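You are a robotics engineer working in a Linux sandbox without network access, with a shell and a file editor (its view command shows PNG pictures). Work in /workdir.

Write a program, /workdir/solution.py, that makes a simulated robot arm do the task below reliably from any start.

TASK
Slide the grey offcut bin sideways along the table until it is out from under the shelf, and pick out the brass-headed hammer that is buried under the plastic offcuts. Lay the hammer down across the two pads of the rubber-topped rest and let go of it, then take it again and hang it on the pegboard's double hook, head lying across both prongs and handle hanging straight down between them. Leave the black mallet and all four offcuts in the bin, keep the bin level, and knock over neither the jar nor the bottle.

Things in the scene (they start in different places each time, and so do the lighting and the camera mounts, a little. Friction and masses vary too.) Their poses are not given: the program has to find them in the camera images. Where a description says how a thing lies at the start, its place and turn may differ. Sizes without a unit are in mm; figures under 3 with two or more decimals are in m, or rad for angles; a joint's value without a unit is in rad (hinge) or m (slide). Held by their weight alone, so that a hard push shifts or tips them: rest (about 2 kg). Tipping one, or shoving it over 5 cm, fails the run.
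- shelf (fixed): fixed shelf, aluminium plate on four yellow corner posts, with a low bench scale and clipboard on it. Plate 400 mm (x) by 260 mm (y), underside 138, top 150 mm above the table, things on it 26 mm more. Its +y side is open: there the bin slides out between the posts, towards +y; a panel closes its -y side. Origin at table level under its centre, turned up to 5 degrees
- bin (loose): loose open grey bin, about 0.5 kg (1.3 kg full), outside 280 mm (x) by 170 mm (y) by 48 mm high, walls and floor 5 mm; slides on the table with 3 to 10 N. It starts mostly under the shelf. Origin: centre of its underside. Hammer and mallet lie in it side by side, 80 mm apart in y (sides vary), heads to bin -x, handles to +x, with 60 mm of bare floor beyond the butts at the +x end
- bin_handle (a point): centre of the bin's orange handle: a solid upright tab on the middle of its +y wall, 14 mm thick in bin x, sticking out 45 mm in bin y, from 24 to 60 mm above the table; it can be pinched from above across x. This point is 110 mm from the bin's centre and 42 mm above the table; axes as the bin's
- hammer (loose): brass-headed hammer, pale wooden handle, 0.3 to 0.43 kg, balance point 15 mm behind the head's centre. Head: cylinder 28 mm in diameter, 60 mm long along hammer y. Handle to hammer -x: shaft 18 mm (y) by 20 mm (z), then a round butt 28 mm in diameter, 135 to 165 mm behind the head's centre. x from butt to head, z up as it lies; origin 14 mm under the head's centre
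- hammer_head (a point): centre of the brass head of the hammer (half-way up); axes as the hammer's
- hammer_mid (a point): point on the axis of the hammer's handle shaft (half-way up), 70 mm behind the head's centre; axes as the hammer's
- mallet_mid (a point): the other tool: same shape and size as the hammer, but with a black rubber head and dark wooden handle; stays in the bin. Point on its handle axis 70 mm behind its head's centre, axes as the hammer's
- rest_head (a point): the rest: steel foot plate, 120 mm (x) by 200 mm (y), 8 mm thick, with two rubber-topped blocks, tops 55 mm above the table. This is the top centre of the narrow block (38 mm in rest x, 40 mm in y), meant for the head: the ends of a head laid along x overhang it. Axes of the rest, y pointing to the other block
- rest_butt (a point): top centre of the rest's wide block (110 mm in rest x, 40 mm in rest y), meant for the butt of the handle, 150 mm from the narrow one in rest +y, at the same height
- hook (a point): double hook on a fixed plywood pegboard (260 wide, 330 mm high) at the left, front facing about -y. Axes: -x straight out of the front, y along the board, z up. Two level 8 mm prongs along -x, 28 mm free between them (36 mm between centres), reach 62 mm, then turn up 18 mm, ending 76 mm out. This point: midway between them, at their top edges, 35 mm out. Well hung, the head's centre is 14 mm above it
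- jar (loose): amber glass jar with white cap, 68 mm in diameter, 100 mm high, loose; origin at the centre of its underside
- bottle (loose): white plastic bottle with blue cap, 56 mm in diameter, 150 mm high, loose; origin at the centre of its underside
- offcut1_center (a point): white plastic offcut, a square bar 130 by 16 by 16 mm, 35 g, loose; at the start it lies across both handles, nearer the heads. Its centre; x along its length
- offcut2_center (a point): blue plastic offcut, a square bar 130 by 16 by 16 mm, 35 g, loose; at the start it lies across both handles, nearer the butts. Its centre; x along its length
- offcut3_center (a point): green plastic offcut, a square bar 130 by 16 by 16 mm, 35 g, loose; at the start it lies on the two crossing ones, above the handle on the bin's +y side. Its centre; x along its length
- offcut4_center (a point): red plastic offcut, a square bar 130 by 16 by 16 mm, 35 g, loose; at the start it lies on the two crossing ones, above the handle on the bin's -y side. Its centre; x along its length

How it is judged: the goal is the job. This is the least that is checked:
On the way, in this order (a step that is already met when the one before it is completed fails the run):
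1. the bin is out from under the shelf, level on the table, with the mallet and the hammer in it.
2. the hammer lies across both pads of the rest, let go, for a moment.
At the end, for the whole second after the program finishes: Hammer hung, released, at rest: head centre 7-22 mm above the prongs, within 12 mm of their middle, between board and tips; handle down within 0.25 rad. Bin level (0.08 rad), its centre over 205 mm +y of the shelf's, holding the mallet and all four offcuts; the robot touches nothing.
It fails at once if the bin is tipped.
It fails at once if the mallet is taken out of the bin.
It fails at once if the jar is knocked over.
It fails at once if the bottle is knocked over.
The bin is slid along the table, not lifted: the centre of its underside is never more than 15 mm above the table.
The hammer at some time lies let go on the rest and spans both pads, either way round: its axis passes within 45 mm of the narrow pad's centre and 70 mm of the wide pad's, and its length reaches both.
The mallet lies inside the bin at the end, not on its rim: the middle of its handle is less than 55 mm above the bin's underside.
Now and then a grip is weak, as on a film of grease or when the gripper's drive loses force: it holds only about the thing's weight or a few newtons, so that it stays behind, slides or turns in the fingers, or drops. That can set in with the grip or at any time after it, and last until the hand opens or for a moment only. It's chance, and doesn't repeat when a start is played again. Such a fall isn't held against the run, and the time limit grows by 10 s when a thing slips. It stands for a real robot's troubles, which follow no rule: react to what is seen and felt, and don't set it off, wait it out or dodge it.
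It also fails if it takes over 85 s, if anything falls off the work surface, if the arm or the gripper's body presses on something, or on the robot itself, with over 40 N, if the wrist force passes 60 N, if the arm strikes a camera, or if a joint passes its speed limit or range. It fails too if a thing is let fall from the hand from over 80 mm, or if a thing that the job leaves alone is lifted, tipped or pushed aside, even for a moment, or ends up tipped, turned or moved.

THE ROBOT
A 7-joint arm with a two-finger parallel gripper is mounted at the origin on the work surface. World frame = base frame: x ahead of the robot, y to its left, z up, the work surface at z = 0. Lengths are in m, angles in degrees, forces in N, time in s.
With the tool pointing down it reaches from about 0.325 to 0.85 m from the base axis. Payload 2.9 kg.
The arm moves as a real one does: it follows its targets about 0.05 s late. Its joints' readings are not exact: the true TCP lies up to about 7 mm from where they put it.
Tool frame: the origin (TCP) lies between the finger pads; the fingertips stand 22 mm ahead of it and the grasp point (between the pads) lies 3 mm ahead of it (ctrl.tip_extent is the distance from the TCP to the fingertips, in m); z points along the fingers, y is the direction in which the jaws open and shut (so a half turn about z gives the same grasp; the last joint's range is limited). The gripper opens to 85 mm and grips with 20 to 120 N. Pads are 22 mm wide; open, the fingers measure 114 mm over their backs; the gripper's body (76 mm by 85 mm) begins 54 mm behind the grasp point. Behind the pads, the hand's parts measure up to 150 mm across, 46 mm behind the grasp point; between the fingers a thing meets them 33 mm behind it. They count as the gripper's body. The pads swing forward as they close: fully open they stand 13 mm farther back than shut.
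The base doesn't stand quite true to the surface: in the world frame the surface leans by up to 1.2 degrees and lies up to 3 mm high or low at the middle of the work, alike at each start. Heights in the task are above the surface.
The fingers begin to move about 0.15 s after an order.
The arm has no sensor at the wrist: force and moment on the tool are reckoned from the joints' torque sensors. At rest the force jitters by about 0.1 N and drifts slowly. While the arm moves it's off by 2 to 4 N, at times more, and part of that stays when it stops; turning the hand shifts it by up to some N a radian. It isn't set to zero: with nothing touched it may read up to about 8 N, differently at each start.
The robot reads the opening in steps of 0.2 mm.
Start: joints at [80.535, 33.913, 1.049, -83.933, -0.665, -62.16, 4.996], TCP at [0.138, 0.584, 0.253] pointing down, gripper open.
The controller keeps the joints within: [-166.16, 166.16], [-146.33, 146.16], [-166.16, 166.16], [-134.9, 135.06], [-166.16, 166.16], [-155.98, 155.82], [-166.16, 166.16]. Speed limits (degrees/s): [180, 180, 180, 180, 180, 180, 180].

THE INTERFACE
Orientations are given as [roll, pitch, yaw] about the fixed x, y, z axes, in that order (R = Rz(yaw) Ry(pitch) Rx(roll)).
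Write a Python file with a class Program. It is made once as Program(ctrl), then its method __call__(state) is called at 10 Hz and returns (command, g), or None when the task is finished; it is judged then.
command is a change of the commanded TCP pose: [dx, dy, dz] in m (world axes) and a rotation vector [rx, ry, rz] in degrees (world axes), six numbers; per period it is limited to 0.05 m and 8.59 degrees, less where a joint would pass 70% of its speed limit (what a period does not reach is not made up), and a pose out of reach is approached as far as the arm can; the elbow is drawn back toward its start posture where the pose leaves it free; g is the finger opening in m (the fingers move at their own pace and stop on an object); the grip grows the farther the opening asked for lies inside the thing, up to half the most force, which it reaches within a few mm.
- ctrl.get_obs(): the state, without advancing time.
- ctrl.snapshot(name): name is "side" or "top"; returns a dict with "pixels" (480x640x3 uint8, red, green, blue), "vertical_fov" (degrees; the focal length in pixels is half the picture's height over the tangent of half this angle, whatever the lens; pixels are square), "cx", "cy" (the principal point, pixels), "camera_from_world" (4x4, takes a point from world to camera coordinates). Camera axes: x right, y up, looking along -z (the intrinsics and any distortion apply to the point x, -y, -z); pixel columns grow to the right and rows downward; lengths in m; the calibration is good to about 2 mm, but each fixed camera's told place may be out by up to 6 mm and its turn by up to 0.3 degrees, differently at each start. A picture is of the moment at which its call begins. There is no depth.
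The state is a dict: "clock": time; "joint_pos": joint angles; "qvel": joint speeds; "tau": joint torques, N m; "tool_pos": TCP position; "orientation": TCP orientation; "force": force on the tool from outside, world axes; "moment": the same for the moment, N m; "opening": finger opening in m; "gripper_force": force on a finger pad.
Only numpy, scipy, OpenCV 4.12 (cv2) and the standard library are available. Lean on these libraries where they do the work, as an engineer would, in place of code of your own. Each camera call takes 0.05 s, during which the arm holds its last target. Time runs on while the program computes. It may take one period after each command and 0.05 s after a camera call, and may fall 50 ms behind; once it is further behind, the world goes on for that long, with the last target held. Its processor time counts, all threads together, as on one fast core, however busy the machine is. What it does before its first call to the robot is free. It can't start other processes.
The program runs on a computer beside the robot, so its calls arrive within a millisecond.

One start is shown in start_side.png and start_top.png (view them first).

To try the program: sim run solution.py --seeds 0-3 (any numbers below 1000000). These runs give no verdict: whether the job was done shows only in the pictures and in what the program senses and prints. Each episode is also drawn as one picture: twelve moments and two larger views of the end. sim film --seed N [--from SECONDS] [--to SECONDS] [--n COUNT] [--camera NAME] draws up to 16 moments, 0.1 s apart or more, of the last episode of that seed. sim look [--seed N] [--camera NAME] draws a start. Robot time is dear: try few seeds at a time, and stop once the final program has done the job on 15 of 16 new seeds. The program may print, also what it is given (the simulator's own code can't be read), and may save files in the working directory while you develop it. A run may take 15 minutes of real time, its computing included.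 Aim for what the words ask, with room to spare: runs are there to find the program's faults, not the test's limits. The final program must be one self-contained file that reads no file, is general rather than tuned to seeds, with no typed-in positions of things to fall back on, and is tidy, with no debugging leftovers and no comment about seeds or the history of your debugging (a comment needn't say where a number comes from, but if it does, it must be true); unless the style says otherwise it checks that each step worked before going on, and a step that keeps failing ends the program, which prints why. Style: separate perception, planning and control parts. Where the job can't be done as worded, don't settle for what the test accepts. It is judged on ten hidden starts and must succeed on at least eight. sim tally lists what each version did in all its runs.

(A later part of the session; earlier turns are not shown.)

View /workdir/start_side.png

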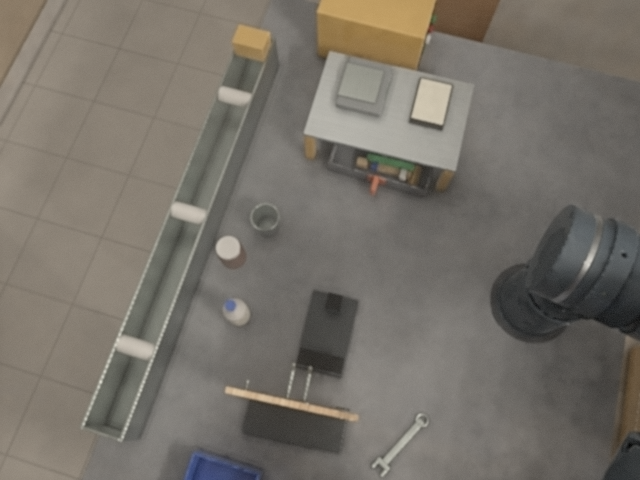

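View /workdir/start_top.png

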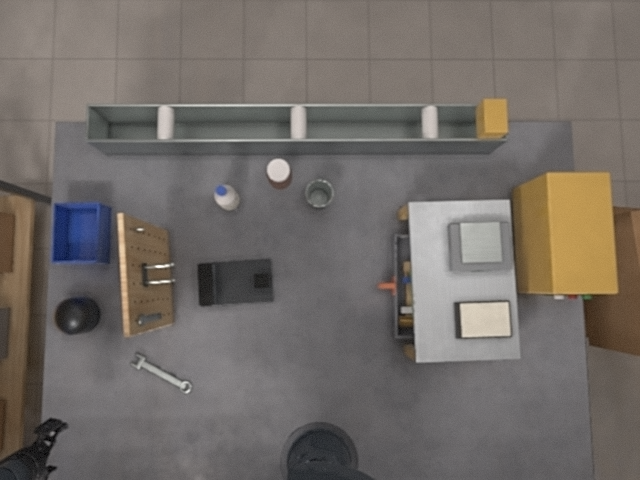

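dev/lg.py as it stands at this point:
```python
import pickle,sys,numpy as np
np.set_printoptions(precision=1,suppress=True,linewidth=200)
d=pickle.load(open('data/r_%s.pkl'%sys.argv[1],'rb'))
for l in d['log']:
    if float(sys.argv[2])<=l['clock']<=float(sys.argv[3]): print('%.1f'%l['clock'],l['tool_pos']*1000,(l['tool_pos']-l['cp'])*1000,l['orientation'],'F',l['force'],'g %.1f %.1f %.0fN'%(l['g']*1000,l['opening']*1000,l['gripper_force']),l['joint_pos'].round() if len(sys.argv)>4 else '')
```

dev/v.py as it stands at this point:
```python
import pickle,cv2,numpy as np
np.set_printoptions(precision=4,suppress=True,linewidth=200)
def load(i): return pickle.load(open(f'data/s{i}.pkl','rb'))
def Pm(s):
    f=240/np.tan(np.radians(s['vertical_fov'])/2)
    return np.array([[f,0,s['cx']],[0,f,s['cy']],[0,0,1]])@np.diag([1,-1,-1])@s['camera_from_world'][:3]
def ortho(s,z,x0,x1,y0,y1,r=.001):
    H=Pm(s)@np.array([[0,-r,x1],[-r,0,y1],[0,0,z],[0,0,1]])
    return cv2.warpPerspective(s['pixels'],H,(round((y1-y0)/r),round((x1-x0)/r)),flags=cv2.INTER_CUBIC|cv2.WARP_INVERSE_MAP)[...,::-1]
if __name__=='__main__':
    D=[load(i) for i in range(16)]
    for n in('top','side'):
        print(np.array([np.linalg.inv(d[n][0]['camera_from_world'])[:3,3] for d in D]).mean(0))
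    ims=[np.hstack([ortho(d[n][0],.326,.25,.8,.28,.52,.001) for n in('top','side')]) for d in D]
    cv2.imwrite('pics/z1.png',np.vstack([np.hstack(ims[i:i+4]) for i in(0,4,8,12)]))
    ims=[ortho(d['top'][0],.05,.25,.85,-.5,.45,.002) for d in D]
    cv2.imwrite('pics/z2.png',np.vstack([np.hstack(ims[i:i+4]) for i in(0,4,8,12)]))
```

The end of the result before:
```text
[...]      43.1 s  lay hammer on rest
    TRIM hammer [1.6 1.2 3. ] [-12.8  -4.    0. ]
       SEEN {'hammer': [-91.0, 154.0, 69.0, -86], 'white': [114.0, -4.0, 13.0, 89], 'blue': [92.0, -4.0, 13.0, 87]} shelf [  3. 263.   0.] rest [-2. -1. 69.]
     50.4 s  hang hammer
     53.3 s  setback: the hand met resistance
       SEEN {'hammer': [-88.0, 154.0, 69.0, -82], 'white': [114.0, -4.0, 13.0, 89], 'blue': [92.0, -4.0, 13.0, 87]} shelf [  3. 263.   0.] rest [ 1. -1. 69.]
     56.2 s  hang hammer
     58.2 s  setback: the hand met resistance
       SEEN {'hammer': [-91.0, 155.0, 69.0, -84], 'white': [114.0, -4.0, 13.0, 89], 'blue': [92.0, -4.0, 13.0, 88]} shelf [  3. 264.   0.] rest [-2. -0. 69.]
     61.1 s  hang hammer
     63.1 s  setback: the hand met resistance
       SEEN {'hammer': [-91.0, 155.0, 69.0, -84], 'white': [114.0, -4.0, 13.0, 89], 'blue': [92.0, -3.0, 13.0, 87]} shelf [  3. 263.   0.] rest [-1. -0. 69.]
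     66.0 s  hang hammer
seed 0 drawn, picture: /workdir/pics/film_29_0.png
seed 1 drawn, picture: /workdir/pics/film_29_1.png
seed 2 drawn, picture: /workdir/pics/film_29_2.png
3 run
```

```bash
cd /workdir; python3 dev/lg.py 0094664 35.5 37.6; echo; python3 dev/lg.py 0094664 48.5 58 q; echo; python3 dev/lg.py 0134889 3.6 7.4;echo; python3 dev/lg.py 0134889 51.8 53.6 q
cat > dev/sn2.py <<'E'
import sys,pickle; sys.path.insert(0,'dev')
from v import *
o=[];o2=[]
for i,k in(('1645083',2),('0094664',2),('0094664',3),('0134889',1),('0134889',2)):
    d=pickle.load(open('data/r_%s.pkl'%i,'rb')); b=d['snaps'][-1]['scene']['bin'][0]
    o.append(np.vstack([ortho(s,.04,b[0]-.18,b[0]+.18,b[1]-.12,b[1]+.16,.0008) for s in d['snaps'][k]['shots']]))
cv2.imwrite('pics/z1.png',np.hstack(o))
d=pickle.load(open('data/r_0094664.pkl','rb')); b=d['snaps'][-1]['scene']['board'][0]
cv2.imwrite('pics/z2.png',np.hstack([np.vstack([ortho(s,.25,b[0]-.14,b[0]+.14,b[1]-.25,b[1]+.05,.0005) for s in k['shots']]) for k in d['snaps'][-3:]]))
E
python3 dev/sn2.py
```

View /workdir/pics/z1.png

View /workdir/pics/z2.png

```text
35.6 [438.4  30.4  68.2] [ 5.1  1.5 19.2] [180.   -0.5   4.8] F [-5.7 -2.6 -0.6] g 42.0 41.9 0N 
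35.7 [435.9  29.7  55.8] [ 2.6  0.7 15.7] [179.9  -0.2   4.7] F [-5.8 -1.9 -0.5] g 42.0 41.9 0N 
35.8 [434.6  29.1  44.5] [ 1.3  0.2 10.4] [179.9  -0.    4.7] F [-5.9 -1.7  0.2] g 42.0 41.9 0N 
35.9 [434.   29.   36.3] [0.7 0.  5.5] [179.9   0.1   4.6] F [-6.2 -2.3 -0.9] g 42.0 41.9 0N 
36.0 [433.9  29.3  31.9] [0.6 0.4 2.9] [180.    0.    4.6] F [-6.  -2.2  0.8] g 42.0 41.9 0N 
36.1 [434.2  29.9  30.1] [0.9 1.  2.8] [-180.    -0.1    4.4] F [-5.7 -1.9  0.1] g 42.0 41.9 0N 
36.2 [434.9  29.6  29.2] [1.5 0.7 2.8] [180.   -0.2   4.6] F [-6.5 -2.2  0.1] g 42.0 41.9 0N 
36.3 [434.8  29.5  27.8] [1.5 0.6 1.8] [180.   -0.1   4.6] F [-6.5 -1.6  0.3] g 42.0 41.9 0N 
36.4 [434.5  29.3  26.9] [1.2 0.4 0.9] [179.9  -0.1   4.7] F [-6.2 -1.7  0.1] g 11.0 41.9 0N 
36.5 [434.3  29.1  26.4] [0.9 0.2 0.4] [179.9  -0.    4.7] F [-6.1 -2.1 -0.3] g 11.0 41.9 0N 
36.6 [433.8  28.9  25.9] [ 0.5 -0.  -0.1] [179.9   0.    4.7] F [-5.4 -2.3 -1.1] g 11.0 36.1 0N 
36.7 [433.6  28.5  25.5] [ 0.3 -0.5 -0.5] [179.8   0.1   4.7] F [-5.3 -5.   1. ] g 11.0 21.1 1N 
36.8 [433.9  28.2  25.6] [ 0.5 -0.7 -0.4] [179.8   0.1   4.7] F [-5.8 -1.7 21.8] g 11.0 16.7 61N 
36.9 [433.9  28.2  25.6] [ 0.5 -0.7 -2.2] [179.8   0.1   4.7] F [-6.5  0.  29.4] g 11.0 16.7 62N 
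37.0 [433.9  28.2  25.6] [ 0.5 -0.7 -7.7] [179.8   0.2   4.7] F [-6.7  2.  33.4] g 11.0 16.7 62N 
37.1 [433.3  28.   26.1] [-0.1 -1.   0.1] [179.7   0.2   4.7] F [-6.3 -2.3 -4.3] g 11.0 16.7 58N 
37.2 [435.3  27.8  29.3] [ 2.  -1.1  3.3] [179.7  -0.2   4.7] F [-3.1 -2.7 -2.5] g 28.7 16.7 58N 
37.3 [431.9  29.8  26.2] [-1.4  0.9  0.2] [-180.     0.3    4.6] F [-7.7 -1.6 -5.5] g 28.7 16.7 58N 
37.4 [434.3  29.3  26.6] [0.9 0.4 0.6] [179.9  -0.    4.7] F [-5.5 -1.5 -1.2] g 28.7 22.5 0N 
37.5 [434.3  29.   26.5] [ 1.   0.1 -1.3] [179.9   0.    4.7] F [-4.5 -1.9 -0.6] g 28.7 28.7 0N 
37.6 [432.9  28.7  26. ] [-0.5 -0.2 -7.2] [179.9   0.2   4.7] F [-5.7 -1.7 -1.1] g 28.7 28.7 0N 

48.6 [519.  127.9 111. ] [-29.3 -12.7  13.1] [-178.2  -31.2   80.9] F [ 1.6 -4.4 -3.5] g 82.0 82.1 0N [ -11.   38.   13. -105.   37.  -40. -112.]
48.7 [534.2 136.1  96. ] [-16.8  -9.5   5.9] [-178.1  -33.5   82.8] F [ 1.9 -3.5 -4.1] g 82.0 82.1 0N [ -13.   42.   15. -103.   37.  -41. -114.]
48.8 [539.6 142.7  87.6] [-11.8  -8.2   4.9] [-178.2  -34.4   83.8] F [ 3.  -3.3 -3.6] g 82.0 82.1 0N [ -13.   43.   16. -101.   37.  -42. -115.]
48.9 [540.2 146.9  85.5] [-11.6  -8.9   9.7] [-178.3  -34.7   84.5] F [ 0.7 -2.8 -1.8] g 82.0 82.1 0N [ -13.   44.   16. -101.   37.  -41. -115.]
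49.0 [545.7 148.9  81.9] [ -6.3 -10.2  10.9] [-179.4  -34.4   84.8] F [ 1.5 -5.2 -1.6] g 82.0 82.1 0N [ -13.   44.   16. -101.   37.  -40. -116.]
49.1 [547.8 155.3  77. ] [-4.4 -5.6  8.6] [-179.6  -34.5   84.9] F [ 0.4 -3.  -2.5] g 82.0 82.1 0N [ -12.   45.   17. -101.   38.  -39. -116.]
49.2 [548.  158.7  72.4] [-4.2 -3.3  5.5] [-179.6  -34.6   84.9] F [ 1.5 -3.3 -1.8] g 82.0 82.1 0N [ -12.   45.   17. -101.   38.  -39. -116.]
49.3 [548.6 160.2  70.2] [-3.7 -2.7  4.6] [-179.6  -34.6   84.9] F [ 0.6 -2.4 -2.7] g 82.0 82.1 0N [ -12.   45.   17. -101.   38.  -39. -116.]
49.4 [549.5 161.2  69.3] [-2.9 -2.2  4.5] [-179.7  -34.6   84.9] F [ 0.8 -3.9 -3.3] g 82.0 82.1 0N [ -12.   45.   17. -101.   38.  -38. -116.]
49.5 [549.8 162.2  68.4] [-2.6 -1.4  3.9] [-179.8  -34.6   85. ] F [ 0.8 -4.2 -3.3] g 82.0 82.1 0N [ -12.   46.   17. -101.   38.  -38. -116.]
49.6 [549.8 162.7  67.7] [-2.6 -0.9  3.2] [-179.8  -34.6   85. ] F [ 1.2 -3.9 -3. ] g 53.0 82.1 0N [ -12.   46.   17. -101.   38.  -38. -116.]
49.7 [549.9 162.9  67.5] [-2.5 -0.8  3. ] [-179.8  -34.6   84.9] F [ 0.9 -3.7 -2.4] g 53.0 82.1 0N [ -12.   46.   17. -101.   38.  -38. -116.]
49.8 [550.  163.   67.6] [-2.4 -0.7  3.1] [-179.8  -34.6   85. ] F [ 1.1 -4.4 -2.3] g 53.0 76.4 0N [ -12.   46.   17. -101.   38.  -38. -116.]
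49.9 [550.1 163.1  67.6] [-2.2 -0.6  3.1] [-179.8  -34.6   85. ] F [ 0.2 -6.9  3.8] g 53.0 62.5 5N [ -12.   46.   17. -101.   38.  -38. -116.]
50.0 [551.  162.8  68. ] [-1.4 -0.9  3.5] [-179.9  -34.6   85. ] F [-0.1 -8.5  5.4] g 53.0 59.0 66N [ -12.   46.   17. -101.   38.  -38. -116.]
50.1 [550.9 162.8  68. ] [-1.4 -0.9  1.7] [-179.9  -34.6   85. ] F [ 0.7 -6.5  2.8] g 53.0 59.0 66N [ -12.   46.   17. -101.   38.  -38. -116.]
50.2 [550.9 162.8  68. ] [-1.4 -0.9 -3.7] [-179.9  -34.6   85. ] F [ 0.7 -6.4  3.4] g 53.0 59.0 66N [ -12.   46.   17. -101.   38.  -38. -116.]
50.3 [550.9 162.8  68. ] [ -1.2  -0.8 -12.8] [-179.9  -34.6   85. ] F [  0.5 -10.1   5.2] g 53.0 59.0 66N [ -12.   46.   17. -101.   38.  -38. -116.]
50.4 [549.2 165.6  70.6] [ -1.5   1.9 -21.2] [-179.3  -34.7   84.4] F [ 0.6 -3.  -8.8] g 53.0 59.0 65N [ -11.   45.   17. -101.   38.  -38. -115.]
50.5 [547.4 166.5  83.4] [  0.1   2.9 -19.7] [-178.2  -34.7   83. ] F [-1.3 -3.3 -7.2] g 53.0 59.0 65N [ -11.   44.   16. -101.   38.  -40. -113.]
50.6 [547.3 165.9  97.2] [  5.    2.3 -17.4] [-175.8  -34.4   79.1] F [ 1.  -4.1 -6.3] g 53.0 59.0 65N [ -10.   43.   15. -100.   38.  -42. -109.]
50.7 [543.4 166.8 109.6] [  7.    3.2 -16.6] [-171.   -33.6   72.4] F [-0.4 -2.7 -7.6] g 53.0 59.0 65N [  -9.   42.   13.  -99.   38.  -44. -103.]
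50.8 [537.6 167.  120.9] [  7.1   3.4 -16.8] [-165.2  -31.7   64.2] F [ 1.2 -3.6 -8.3] g 53.0 59.0 65N [ -7.  41.  11. -98.  38. -47. -95.]
50.9 [531.6 167.2 132.1] [  7.    3.7 -17.2] [-159.6  -28.9   55.8] F [-0.3 -3.4 -8.2] g 53.0 59.0 65N [ -6.  41.  10. -97.  38. -51. -87.]
51.0 [525.6 166.9 143.3] [  6.8   3.4 -17.6] [-154.6  -25.5   48.1] F [-1.7 -2.7 -7.6] g 53.0 59.0 65N [ -5.  40.   8. -96.  38. -54. -79.]
51.1 [519.5 165.9 154.4] [  6.6   2.4 -18.1] [-150.5  -21.4   41.1] F [-1.5 -3.3 -8.8] g 53.0 59.0 65N [ -5.  40.   7. -95.  38. -57. -71.]
51.2 [513.5 164.9 165.5] [  6.4   1.4 -18.5] [-147.   -17.    34.4] F [-4.  -4.1 -8.9] g 53.0 59.0 65N [ -4.  40.   6. -95.  38. -60. -63.]
51.3 [507.8 165.1 177.1] [  6.5   1.7 -18.5] [-143.9  -12.2   28.1] F [-3.  -3.6 -8.8] g 53.0 59.0 65N [ -4.  39.   5. -94.  39. -62. -55.]
51.4 [502.  165.  188.6] [  6.6   1.5 -18.6] [-141.5   -7.2   22.1] F [-3.3 -3.7 -7.9] g 53.0 59.0 65N [ -4.  39.   4. -93.  39. -65. -48.]
51.5 [496.  165.2 200. ] [  5.8  -0.1 -17.7] [-139.7   -1.9   16.4] F [-4.3 -3.6 -9.5] g 53.0 59.0 65N [ -4.  38.   3. -93.  40. -67. -41.]
51.6 [490.2 167.  211.4] [  3.6  -4.7 -14.5] [-138.4    3.4   10.9] F [-4.9 -3.9 -6.9] g 53.0 59.0 65N [ -4.  38.   3. -93.  41. -70. -33.]
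51.7 [486.1 170.3 221.2] [  1.3 -12.5 -10.2] [-137.6    8.9    5.3] F [-6.4 -4.5 -7.5] g 53.0 59.0 65N [ -4.  37.   2. -93.  42. -71. -26.]
51.8 [484.2 176.8 228.1] [  0.1 -19.9  -7.3] [-137.3   14.4   -0.5] F [-5.5 -4.3 -6.1] g 53.0 59.0 65N [ -4.  37.   2. -92.  44. -72. -19.]
51.9 [483.6 189.9 233.1] [  0.2 -21.3  -6. ] [-137.5   19.8   -6.1] F [-7.  -3.8 -6.6] g 53.0 59.0 65N [ -3.  37.   2. -92.  45. -73. -11.]
52.0 [485.1 204.8 238.2] [  2.3 -20.9  -4.7] [-138.2   25.   -12. ] F [-7.6 -2.9 -6.9] g 53.0 59.0 65N [ -3.  37.   2. -92.  47. -73.  -4.]
52.1 [485.8 219.6 242.9] [  3.7 -20.5  -3.7] [-139.5   30.3  -18.1] F [-6.3 -2.7 -5.3] g 53.0 59.0 65N [ -2.  37.   1. -93.  49. -73.   4.]
52.2 [482.3 234.6 247.1] [  0.7 -19.9  -3.3] [-141.7   36.   -24.6] F [-6.8 -2.3 -6.6] g 53.0 59.0 65N [ -1.  37.   1. -93.  51. -73.  11.]
52.3 [480.9 249.3 251.2] [ -0.  -19.6  -2.9] [-145.    41.   -32.1] F [-8.  -2.1 -6. ] g 53.0 59.0 65N [ -0.  37.   1. -94.  54. -72.  18.]
52.4 [480.5 263.6 255. ] [  0.2 -19.8  -2.8] [-149.4   45.5  -40.8] F [-7.3 -0.  -5. ] g 53.0 59.0 65N [  1.  37.   1. -95.  56. -71.  25.]
52.5 [479.8 278.1 258.9] [  0.1 -19.7  -2.7] [-155.2   49.4  -50.7] F [-8.1 -0.7 -4.6] g 53.0 59.0 65N [  2.  36.   1. -96.  58. -70.  32.]
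52.6 [479.1 292.6 262.7] [ -0.  -17.3  -2. ] [-162.5   52.6  -61.9] F [-7.  -1.  -3.6] g 53.0 59.0 65N [  3.  35.   1. -97.  60. -69.  39.]
52.7 [478.1 306.4 266.5] [ -0.7 -10.6  -0. ] [-170.3   54.6  -73.3] F [-6.9  0.8 -2.9] g 53.0 59.0 65N [  4.  35.   1. -98.  62. -67.  46.]
52.8 [477.4 316.  269.5] [-1.3 -3.4  2.3] [-176.4   55.4  -82. ] F [-6.8  1.1 -3.2] g 53.0 59.0 65N [  4.  34.   1. -99.  64. -66.  51.]
52.9 [478.  318.4 270.7] [-0.7 -1.1  3.4] [-179.5   55.4  -86.6] F [-7.3  1.2 -3.2] g 53.0 59.0 65N [  5.  34.   1. -99.  64. -65.  53.]
53.0 [477.1 320.3 270.3] [-1.7  0.8  3.1] [179.5  55.4 -87.9] F [-6.5 -0.3 -3. ] g 53.0 59.0 65N [   5.   33.    1. -100.   64.  -65.   54.]
53.1 [475.1 323.1 270.6] [-3.6  3.7  3.4] [179.2  55.6 -88.1] F [-6.7  1.  -2.7] g 53.0 59.0 65N [   4.   33.    2. -100.   64.  -64.   54.]
53.2 [476.2 322.2 270.9] [-2.5  2.7  3.7] [179.1  55.6 -88.5] F [-6.6  1.1 -2.7] g 53.0 59.0 65N [   4.   33.    3. -100.   64.  -64.   54.]
53.3 [476.5 320.8 270.9] [-2.2  0.4  3.7] [179.1  55.6 -88.6] F [-6.4  0.6 -3.3] g 53.0 59.0 65N [   3.   33.    3. -100.   64.  -64.   54.]
53.5 [476.5 319.5 270.7] [-2.1 -3.8  3.5] [179.1  55.5 -88.6] F [-7.4  1.2 -2.4] g 53.0 59.0 65N [   3.   33.    3. -101.   64.  -64.   55.]
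53.6 [476.7 320.8 270. ] [-1.7 -7.3  2.8] [179.1  55.4 -88.7] F [-6.7  0.9 -3.4] g 53.0 59.0 65N [   3.   33.    4. -101.   64.  -63.   55.]
53.7 [476.4 324.6 270.3] [-1.8 -9.3  3. ] [179.1  55.4 -88.7] F [-7.7  0.6 -3.2] g 53.0 59.0 65N [   3.   33.    4. -101.   64.  -63.   55.]
53.8 [477.4 327.5 270.1] [ -0.5 -12.1   2.8] [179.2  55.3 -88.8] F [-7.4 -0.4 -2.7] g 53.0 59.0 65N [   3.   33.    5. -101.   64.  -62.   55.]
53.9 [477.7 331.9 269.7] [ -0.  -13.4   2.3] [179.2  55.2 -88.8] F [-6.6 -1.  -3.6] g 53.0 59.0 65N [   3.   32.    6. -101.   64.  -62.   56.]
54.0 [476.2 338.6 269.5] [ -1.2 -12.5   2. ] [179.2  55.2 -88.6] F [-5.8  0.9 -3.7] g 53.0 59.0 65N [   3.   32.    6. -101.   64.  -61.   56.]
54.1 [475.5 345.7 269.7] [ -1.7 -11.2   2.2] [179.2  55.2 -88.5] F [-6.7  0.5 -3.1] g 53.0 59.0 65N [   4.   32.    7. -101.   64.  -60.   56.]
54.2 [475.  352.5 270.1] [ -2.  -10.2   2.6] [179.2  55.3 -88.5] F [-7.3  0.6 -3.1] g 53.0 59.0 65N [   4.   32.    7. -101.   64.  -60.   57.]
54.3 [474.6 358.7 270.2] [-2.2 -9.7  2.6] [179.2  55.3 -88.5] F [-6.7  0.5 -4. ] g 53.0 59.0 65N [   5.   32.    7. -101.   64.  -59.   57.]
54.4 [474.1 364.7 270.2] [-2.4 -9.5  2.6] [179.1  55.4 -88.6] F [-6.1 -0.  -3.5] g 53.0 59.0 65N [   5.   32.    8. -101.   64.  -59.   58.]
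54.5 [473.5 370.6 270.1] [-2.7 -9.4  2.5] [179.   55.4 -88.6] F [-6.7  0.3 -3.4] g 53.0 59.0 65N [   5.   32.    8. -101.   64.  -58.   58.]
54.6 [473.2 376.2 270. ] [-2.9 -9.5  2.3] [179.   55.4 -88.7] F [-6.   0.4 -4. ] g 53.0 59.0 65N [   6.   32.    9. -101.   65.  -57.   58.]
54.7 [472.9 381.6 269.7] [-2.9 -8.9  2. ] [179.   55.3 -88.7] F [-1.9 -0.6 -3.6] g 53.0 59.0 65N [   6.   32.    9. -101.   65.  -57.   59.]
54.8 [472.6 386.8 269.4] [-3.1 -6.7  1.7] [179.   55.3 -88.7] F [-1.3  0.1 -4.6] g 53.0 59.0 65N [   6.   32.    9. -101.   65.  -56.   59.]
54.9 [472.4 390.5 269.2] [-3.2 -3.9  1.5] [179.1  55.3 -88.7] F [ 0.7 -0.5 -2.8] g 53.0 59.0 65N [   7.   32.   10. -101.   65.  -56.   59.]
55.0 [472.4 392.4 269.1] [-3.3 -2.   2. ] [179.1  55.3 -88.7] F [ 0.6  0.5 -4.2] g 53.0 59.0 65N [   7.   32.   10. -101.   65.  -55.   59.]
55.1 [472.3 393.4 269.3] [-3.3 -1.   4. ] [179.1  55.3 -88.7] F [ 0.3 -0.1 -4. ] g 53.0 59.0 65N [   7.   32.   10. -101.   65.  -55.   59.]
55.2 [472.3 394.5 269.3] [-3.4  0.2  7. ] [179.2  55.3 -88.6] F [-0.3  0.3 -3.1] g 53.0 59.0 65N [   7.   32.   10. -101.   65.  -55.   59.]
55.3 [472.1 395.9 269.2] [-3.6  1.6 10.5] [179.5  55.3 -88.1] F [-2.1  0.2 -3.5] g 53.0 59.0 65N [   7.   32.   10. -101.   65.  -55.   59.]
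55.4 [471.8 398.1 269.5] [-3.9  3.7 14.5] [-179.9   55.5  -87.4] F [-5.7  0.7 -2.8] g 53.0 59.0 65N [   7.   32.   11. -101.   65.  -55.   59.]
55.5 [472.8 398.1 266.3] [-2.9  3.7 14.8] [-179.8   55.6  -87.3] F [-6.1  1.6 -2.7] g 53.0 59.0 65N [   6.   32.   11. -101.   65.  -55.   58.]
55.6 [472.8 395.8 259.1] [-2.8  1.4 11.3] [179.6  55.4 -88. ] F [-6.5  1.  -2.8] g 53.0 59.0 65N [   6.   33.   11. -101.   65.  -54.   58.]
55.7 [472.8 394.6 253.3] [-2.8  0.3  9.2] [179.2  55.4 -88.4] F [-6.4  1.2 -2.8] g 53.0 59.0 65N [   6.   34.   11. -102.   65.  -54.   57.]
55.8 [473.2 394.1 249.1] [-2.5 -0.3  7.9] [179.1  55.4 -88.6] F [-7.1  1.  -2.8] g 53.0 59.0 65N [   6.   34.   11. -102.   66.  -54.   57.]
55.9 [473.3 393.8 245.5] [-2.4 -0.6  6.1] [179.1  55.4 -88.6] F [-7.1  1.  -3.4] g 53.0 59.0 65N [   5.   34.   12. -102.   66.  -54.   56.]
56.0 [473.3 393.6 242.8] [-2.4 -0.8  4.1] [179.   55.4 -88.7] F [-6.3  1.5 -3.6] g 53.0 59.0 65N [   5.   35.   12. -102.   66.  -53.   56.]
56.1 [473.3 393.6 241.6] [-2.4 -0.8  2.9] [179.   55.4 -88.7] F [-6.1  1.  -3.1] g 53.0 59.0 65N [   5.   35.   12. -102.   66.  -53.   56.]
56.2 [473.4 393.7 241.6] [-2.3 -0.7  2.9] [179.1  55.4 -88.6] F [-6.5  1.6 -2.7] g 53.0 59.0 65N [   5.   35.   12. -102.   66.  -53.   56.]
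56.3 [473.3 393.9 241.5] [-2.3 -0.5  2.8] [179.   55.4 -88.7] F [-6.4  1.4 -2.7] g 85.0 59.0 65N [   5.   35.   12. -102.   66.  -53.   56.]
56.5 [473.3 393.9 241.5] [-2.4 -0.4  2.7] [179.   55.5 -88.7] F [-6.1  1.2 -2.6] g 85.0 59.0 65N [   5.   35.   12. -102.   66.  -53.   56.]
56.6 [473.  394.6 241.9] [-2.7  0.2  3.2] [179.   55.6 -88.7] F [-5.9  0.6  0.4] g 85.0 64.8 0N [   5.   35.   12. -102.   66.  -53.   56.]
56.7 [473.3 394.6 241.9] [-2.4  0.3  3.2] [179.   55.6 -88.7] F [-6.   0.6  0.5] g 85.0 78.4 0N [   5.   35.   12. -102.   66.  -53.   56.]
56.8 [473.8 394.3 241.6] [-1.9  1.3  1.9] [179.   55.5 -88.8] F [-6.4  0.6  0.5] g 85.0 85.0 0N [   5.   35.   12. -102.   66.  -53.   56.]
56.9 [473.6 394.1 241.4] [-2.3  5.2 -1.1] [178.9  55.5 -88.9] F [-7.   1.5  0.8] g 85.0 85.0 0N [   5.   35.   13. -102.   66.  -53.   56.]
57.0 [474.  390.9 240.3] [-2.2  8.8 -7. ] [178.8  55.3 -89.1] F [-7.6  1.6  0.3] g 85.0 85.0 0N [   4.   35.   13. -102.   65.  -53.   56.]
57.1 [475.1 385.7 243. ] [-1.4 11.8 -9.9] [178.9  55.2 -89. ] F [-5.7  1.6 -0.5] g 85.0 85.0 0N [   4.   34.   13. -102.   65.  -53.   56.]
57.2 [473.5 380.  251.4] [-3.4 14.3 -7.2] [179.   55.5 -88.6] F [-6.2  1.7 -0.1] g 85.0 85.0 0N [   3.   33.   12. -102.   64.  -55.   57.]
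57.3 [474.9 370.  258.9] [-2.3 12.4 -5.4] [179.3  55.4 -88.4] F [-6.   0.8 -0.7] g 85.0 85.0 0N [   3.   33.   12. -102.   64.  -56.   57.]
57.4 [475.3 360.9 265.2] [-2.2 11.6 -4.8] [179.4  55.4 -88.4] F [-5.7  2.   1.5] g 85.0 85.0 0N [   2.   32.   12. -102.   63.  -57.   57.]
57.5 [475.1 352.6 270.6] [-2.7 11.4 -5. ] [179.2  55.4 -88.5] F [-7.9  0.7  0.2] g 85.0 85.0 0N [   1.   31.   11. -102.   63.  -58.   58.]
57.6 [474.7 344.2 275.8] [-3.4 11.2 -5.6] [179.1  55.4 -88.6] F [-6.9  1.7  0.6] g 85.0 85.0 0N [   1.   31.   11. -102.   62.  -59.   58.]
57.7 [474.2 335.9 281. ] [-4.3  9.7 -5.1] [178.9  55.4 -88.8] F [-5.4  1.   0.7] g 85.0 85.0 0N [  -0.   30.   11. -102.   62.  -60.   58.]
57.8 [473.7 327.9 285.9] [-5.   5.8 -3. ] [178.7  55.4 -88.9] F [-6.4  0.4  1. ] g 85.0 85.0 0N [  -1.   30.   11. -102.   61.  -61.   59.]
57.9 [473.3 322.2 289.6] [-5.4  1.4 -0.3] [178.6  55.3 -89. ] F [-6.1  1.1  1.3] g 85.0 85.0 0N [  -1.   29.   10. -102.   61.  -62.   59.]
58.0 [474.2 319.7 291.8] [-1.   4.1  2.2] [178.8  55.4 -88.9] F [-7.   0.9  1.6] g 85.0 85.0 0N [  -2.   29.   10. -102.   60.  -62.   59.]

3.7 [ 576.1 -140.1   94. ] [-0.7  1.8 18.9] [-180.    12.1   83.4] F [-0.1 -0.9 -2.8] g 45.0 45.0 0N 
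3.8 [ 579.1 -140.6   85.3] [ 2.5  3.5 20.5] [179.7  12.   83.6] F [ 0.  -0.3 -0.9] g 45.0 45.0 0N 
3.9 [ 581.4 -142.1   75.1] [ 5.   3.8 19. ] [179.5  12.   83.7] F [ 0.7 -0.2 -1.4] g 45.0 45.0 0N 
4.0 [ 580.9 -144.6   63.6] [ 4.7  2.6 13.3] [179.6  12.   83.8] F [-2.3  0.2 -0.1] g 45.0 45.0 1N 
4.1 [ 579.3 -146.4   53.8] [3.1 1.4 6.5] [179.8  12.   83.7] F [ 1.1 -0.6 -2.8] g 45.0 45.0 0N 
4.2 [ 577.7 -147.6   48.5] [1.5 0.6 3.1] [180.   12.   83.7] F [-0.5 -1.2 -2.4] g 45.0 45.0 0N 
4.3 [ 577.9 -148.1   46.8] [1.8 0.4 3.1] [179.9  12.   83.7] F [ 0.2 -0.2 -1.4] g 45.0 45.0 0N 
4.4 [ 578.2 -148.4   46. ] [2.2 0.3 3.2] [179.8  12.   83.6] F [ 1.1 -0.  -1.1] g 45.0 45.0 0N 
4.5 [ 577.9 -148.6   44.5] [1.9 0.1 2.1] [179.8  12.   83.6] F [ 1.5  0.8 -0.8] g 45.0 45.0 0N 
4.6 [ 577.5 -148.8   43.4] [1.4 0.  1. ] [179.9  12.   83.6] F [ 1.   0.8 -0.5] g 7.0 45.0 0N 
4.7 [ 577.3 -148.8   43.1] [ 1.3 -0.   0.7] [179.9  12.   83.6] F [ 1.   0.6 -0.7] g 7.0 45.0 0N 
4.8 [ 577.3 -148.8   43.1] [ 1.3 -0.   0.6] [179.9  12.   83.6] F [ 1.1  0.5 -1. ] g 7.0 39.2 0N 
4.9 [ 576.4 -149.    43. ] [ 0.4 -0.3  0.5] [180.   12.   83.6] F [-0.5  0.4  1.2] g 7.0 24.2 1N 
5.0 [ 576.6 -149.1   43.2] [ 0.5 -0.3  0.7] [179.9  12.   83.3] F [0.2 2.4 2.3] g 7.0 13.4 59N 
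5.1 [ 576.5 -149.4   43.2] [ 0.4 -2.   0.5] [179.9  12.   83.3] F [-1.6  2.3  3.1] g 7.0 13.2 58N 
5.2 [ 576.5 -149.4   43.2] [ 0.4 -6.5  0.2] [179.9  12.   83.3] F [-1.7  2.   3.6] g 7.0 13.2 58N 
5.3 [ 576.5 -149.4   43.2] [  0.4 -14.7  -0.2] [179.9  12.   83.2] F [-0.1  0.8  3.4] g 7.0 13.2 58N 
5.4 [ 575.5 -147.2   43.2] [ -0.4 -22.9  -0.5] [179.9  12.1  83.2] F [-2.5 -8.3  7.2] g 7.0 13.2 58N 
5.5 [ 576.5 -138.    43.2] [  1.2 -24.6  -0.6] [179.9  12.2  83.5] F [-1.  -9.6 14. ] g 7.0 13.2 59N 
5.6 [ 577.1 -127.1   43. ] [  3.  -24.5  -0.8] [179.9  12.2  83.9] F [ -1.  -10.3  23. ] g 7.0 13.2 59N 
5.7 [ 577.1 -116.2   42.7] [  4.5 -24.4  -1.1] [179.9  12.3  84.2] F [  0.1 -12.4  29.2] g 7.0 13.2 60N 
5.8 [ 576.3 -106.4   42.5] [  5.  -25.4  -1.4] [179.9  12.5  84.4] F [  0.5 -13.2  30.5] g 7.0 13.2 59N 
5.9 [575.  -96.4  42.3] [  5.2 -26.2  -1.8] [180.   12.6  84.5] F [  1.2 -13.8  32.3] g 7.0 13.2 60N 
6.0 [574.  -85.3  42.5] [  5.6 -26.   -1.6] [179.9  12.5  84.5] F [  0.7 -12.6  30.9] g 7.0 13.2 60N 
6.1 [573.  -74.2  42.6] [  6.1 -25.7  -1.6] [179.8  12.5  84.5] F [  0.9 -12.8  30.3] g 7.0 13.2 60N 
6.2 [572.2 -63.4  42.7] [  6.9 -25.7  -1.6] [179.8  12.5  84.5] F [  0.8 -13.1  31.8] g 7.0 13.2 60N 
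6.3 [571.3 -52.6  42.7] [  7.4 -25.6  -1.6] [179.7  12.5  84.6] F [  1.5 -14.5  31.9] g 7.0 13.2 60N 
6.4 [570.4 -41.5  42.7] [  7.1 -25.4  -1.7] [179.6  12.4  84.5] F [ -0.5 -14.2  32. ] g 7.0 13.2 60N 
6.5 [569.9 -30.6  42.7] [  6.3 -25.4  -1.7] [179.5  12.4  84.6] F [ -0.9 -13.2  32.2] g 7.0 13.2 60N 
6.6 [568.4 -20.3  42.8] [  4.1 -25.9  -1.8] [179.6  12.4  84.6] F [  1.6 -13.4  32. ] g 7.0 13.2 60N 
6.7 [566.3 -10.8  42.8] [  1.5 -27.3  -1.8] [179.7  12.5  84.5] F [  2.5 -13.3  30. ] g 7.0 13.2 60N 
6.8 [565.3  -0.8  43. ] [  0.6 -28.1  -1.7] [179.8  12.6  84.3] F [  0.8 -11.7  22.7] g 7.0 13.2 59N 
6.9 [565.5  10.   43.3] [  1.6 -26.3  -1.4] [179.8  12.5  84.3] F [-0.6 -7.8 15.3] g 7.0 13.2 58N 
7.0 [565.2  20.4  43.2] [  2.2 -21.2  -1.5] [179.8  12.5  84.8] F [-0.5 -8.6 19.4] g 7.0 13.2 59N 
7.1 [564.8  28.2  43.1] [  2.2 -15.2  -1.6] [179.8  12.4  85.4] F [ -0.7 -10.2  24.3] g 7.0 13.2 60N 
7.2 [564.7  31.8  43.1] [  2.  -11.6  -1.7] [179.7  12.4  85.7] F [ -0.8 -10.3  27.6] g 7.0 13.2 60N 
7.3 [564.6  32.2  43.1] [  2.  -11.1  -1.7] [179.7  12.4  85.7] F [ -2.3 -10.   30. ] g 28.0 13.2 60N 
7.4 [564.7  32.3  43. ] [  2.  -11.1  -1.8] [179.8  12.5  85.7] F [ -2.8 -10.2  29.6] g 28.0 13.2 60N 

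51.8 [379.6  49.4 184.3] [-30.7   1.9  21.7] [-178.3  -17.1   25. ] F [-2.1 -0.9 -2.6] g 82.0 82.1 0N [   7.   13.    1. -134.   21.  -18.  -36.]
51.9 [389.2  48.6 177.9] [-32.8   1.1  25.1] [-178.1  -18.6   29.9] F [-0.1 -2.2 -1.5] g 82.0 82.1 0N [  -1.   14.    7. -134.   26.  -18.  -49.]
52.0 [392.9  48.2 168.6] [-40.8   0.6  25.7] [-177.2  -19.5   35.3] F [-2.2 -0.5 -2. ] g 82.0 82.1 0N [  -9.   15.   12. -134.   31.  -20.  -61.]
52.1 [402.2  48.1 159.7] [-43.2   0.5  26.7] [-176.5  -21.1   41.8] F [-0.7 -0.8 -3. ] g 82.0 82.1 0N [ -16.   17.   17. -133.   34.  -21.  -74.]
52.2 [414.3  47.7 149.3] [-42.8  -0.   26.3] [-175.8  -23.2   48.9] F [-1.1 -1.9 -1.9] g 82.0 82.1 0N [ -22.   20.   21. -131.   36.  -24.  -85.]
52.3 [426.   48.1 138.6] [-42.3   0.2  25.3] [-175.2  -25.4   55.8] F [-1.1 -2.5 -2.9] g 82.0 82.1 0N [ -26.   24.   23. -128.   36.  -27.  -94.]
52.4 [437.2  48.9 128.1] [-39.7   0.1  23.3] [-175.1  -27.5   63. ] F [-1.1 -1.6 -3.1] g 82.0 82.1 0N [ -29.   27.   25. -125.   34.  -30. -101.]
52.5 [447.4  49.6 117.8] [-34.2  -1.6  20.3] [-175.3  -29.4   69.5] F [ 0.2 -2.1 -3.5] g 82.0 82.1 0N [ -31.   31.   26. -122.   32.  -33. -106.]
52.6 [454.5  51.5 108.9] [-28.5  -3.7  18.3] [-175.5  -30.7   73.9] F [ 0.4 -1.6 -4.3] g 82.0 82.1 0N [ -31.   33.   27. -119.   30.  -34. -109.]
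52.7 [457.8  53.7 102.2] [-25.2  -6.9  19.2] [-175.7  -31.3   75.9] F [ 0.5 -3.1 -2.9] g 82.0 82.1 0N [ -31.   35.   27. -118.   30.  -35. -111.]
52.8 [457.3  60.1  98.2] [-25.6  -5.6  22.5] [-175.8  -31.6   77.1] F [-0.7 -1.4 -2.5] g 82.0 82.1 0N [ -30.   35.   27. -118.   30.  -35. -112.]
52.9 [460.2  65.5  92.8] [-22.8  -3.8  22.3] [-176.3  -31.5   77.2] F [-0.6 -1.4 -2.4] g 82.0 82.1 0N [ -29.   36.   26. -118.   31.  -34. -112.]
53.0 [461.8  69.4  86.7] [-21.2  -1.8  18.9] [-176.5  -31.5   77.1] F [ 0.4 -0.6 -3.7] g 82.0 82.1 0N [ -28.   37.   26. -118.   32.  -33. -113.]
53.1 [465.   70.9  83.2] [-18.   -1.5  17. ] [-177.   -31.5   77.2] F [ 2.5 -5.9 19.2] g 82.0 82.1 11N [ -28.   37.   25. -118.   32.  -32. -113.]
53.2 [467.8  71.6  81.8] [-15.2   2.3  11.3] [-177.3  -31.5   77.3] F [ 5.5 -7.4 21. ] g 82.0 82.1 12N [ -27.   38.   25. -117.   33.  -32. -114.]
53.3 [468.5  71.2  81.5] [-14.5   1.9  10.9] [-177.4  -31.4   77.3] F [ 3.1 -0.8 15.8] g 94.1 82.1 8N [ -27.   38.   25. -117.   33.  -32. -114.]
53.4 [467.8  67.8  81.2] [-15.2  -1.6  10.6] [-177.3  -31.2   76.9] F [ 3.1 -3.8  9.2] g 94.1 82.1 7N [ -27.   38.   24. -117.   33.  -32. -115.]
53.5 [465.6  68.9  81.2] [-17.4  -0.4  10.6] [-177.1  -31.3   77. ] F [-2.5  1.4  4. ] g 94.1 85.2 3N [ -27.   38.   23. -117.   34.  -32. -115.]
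```

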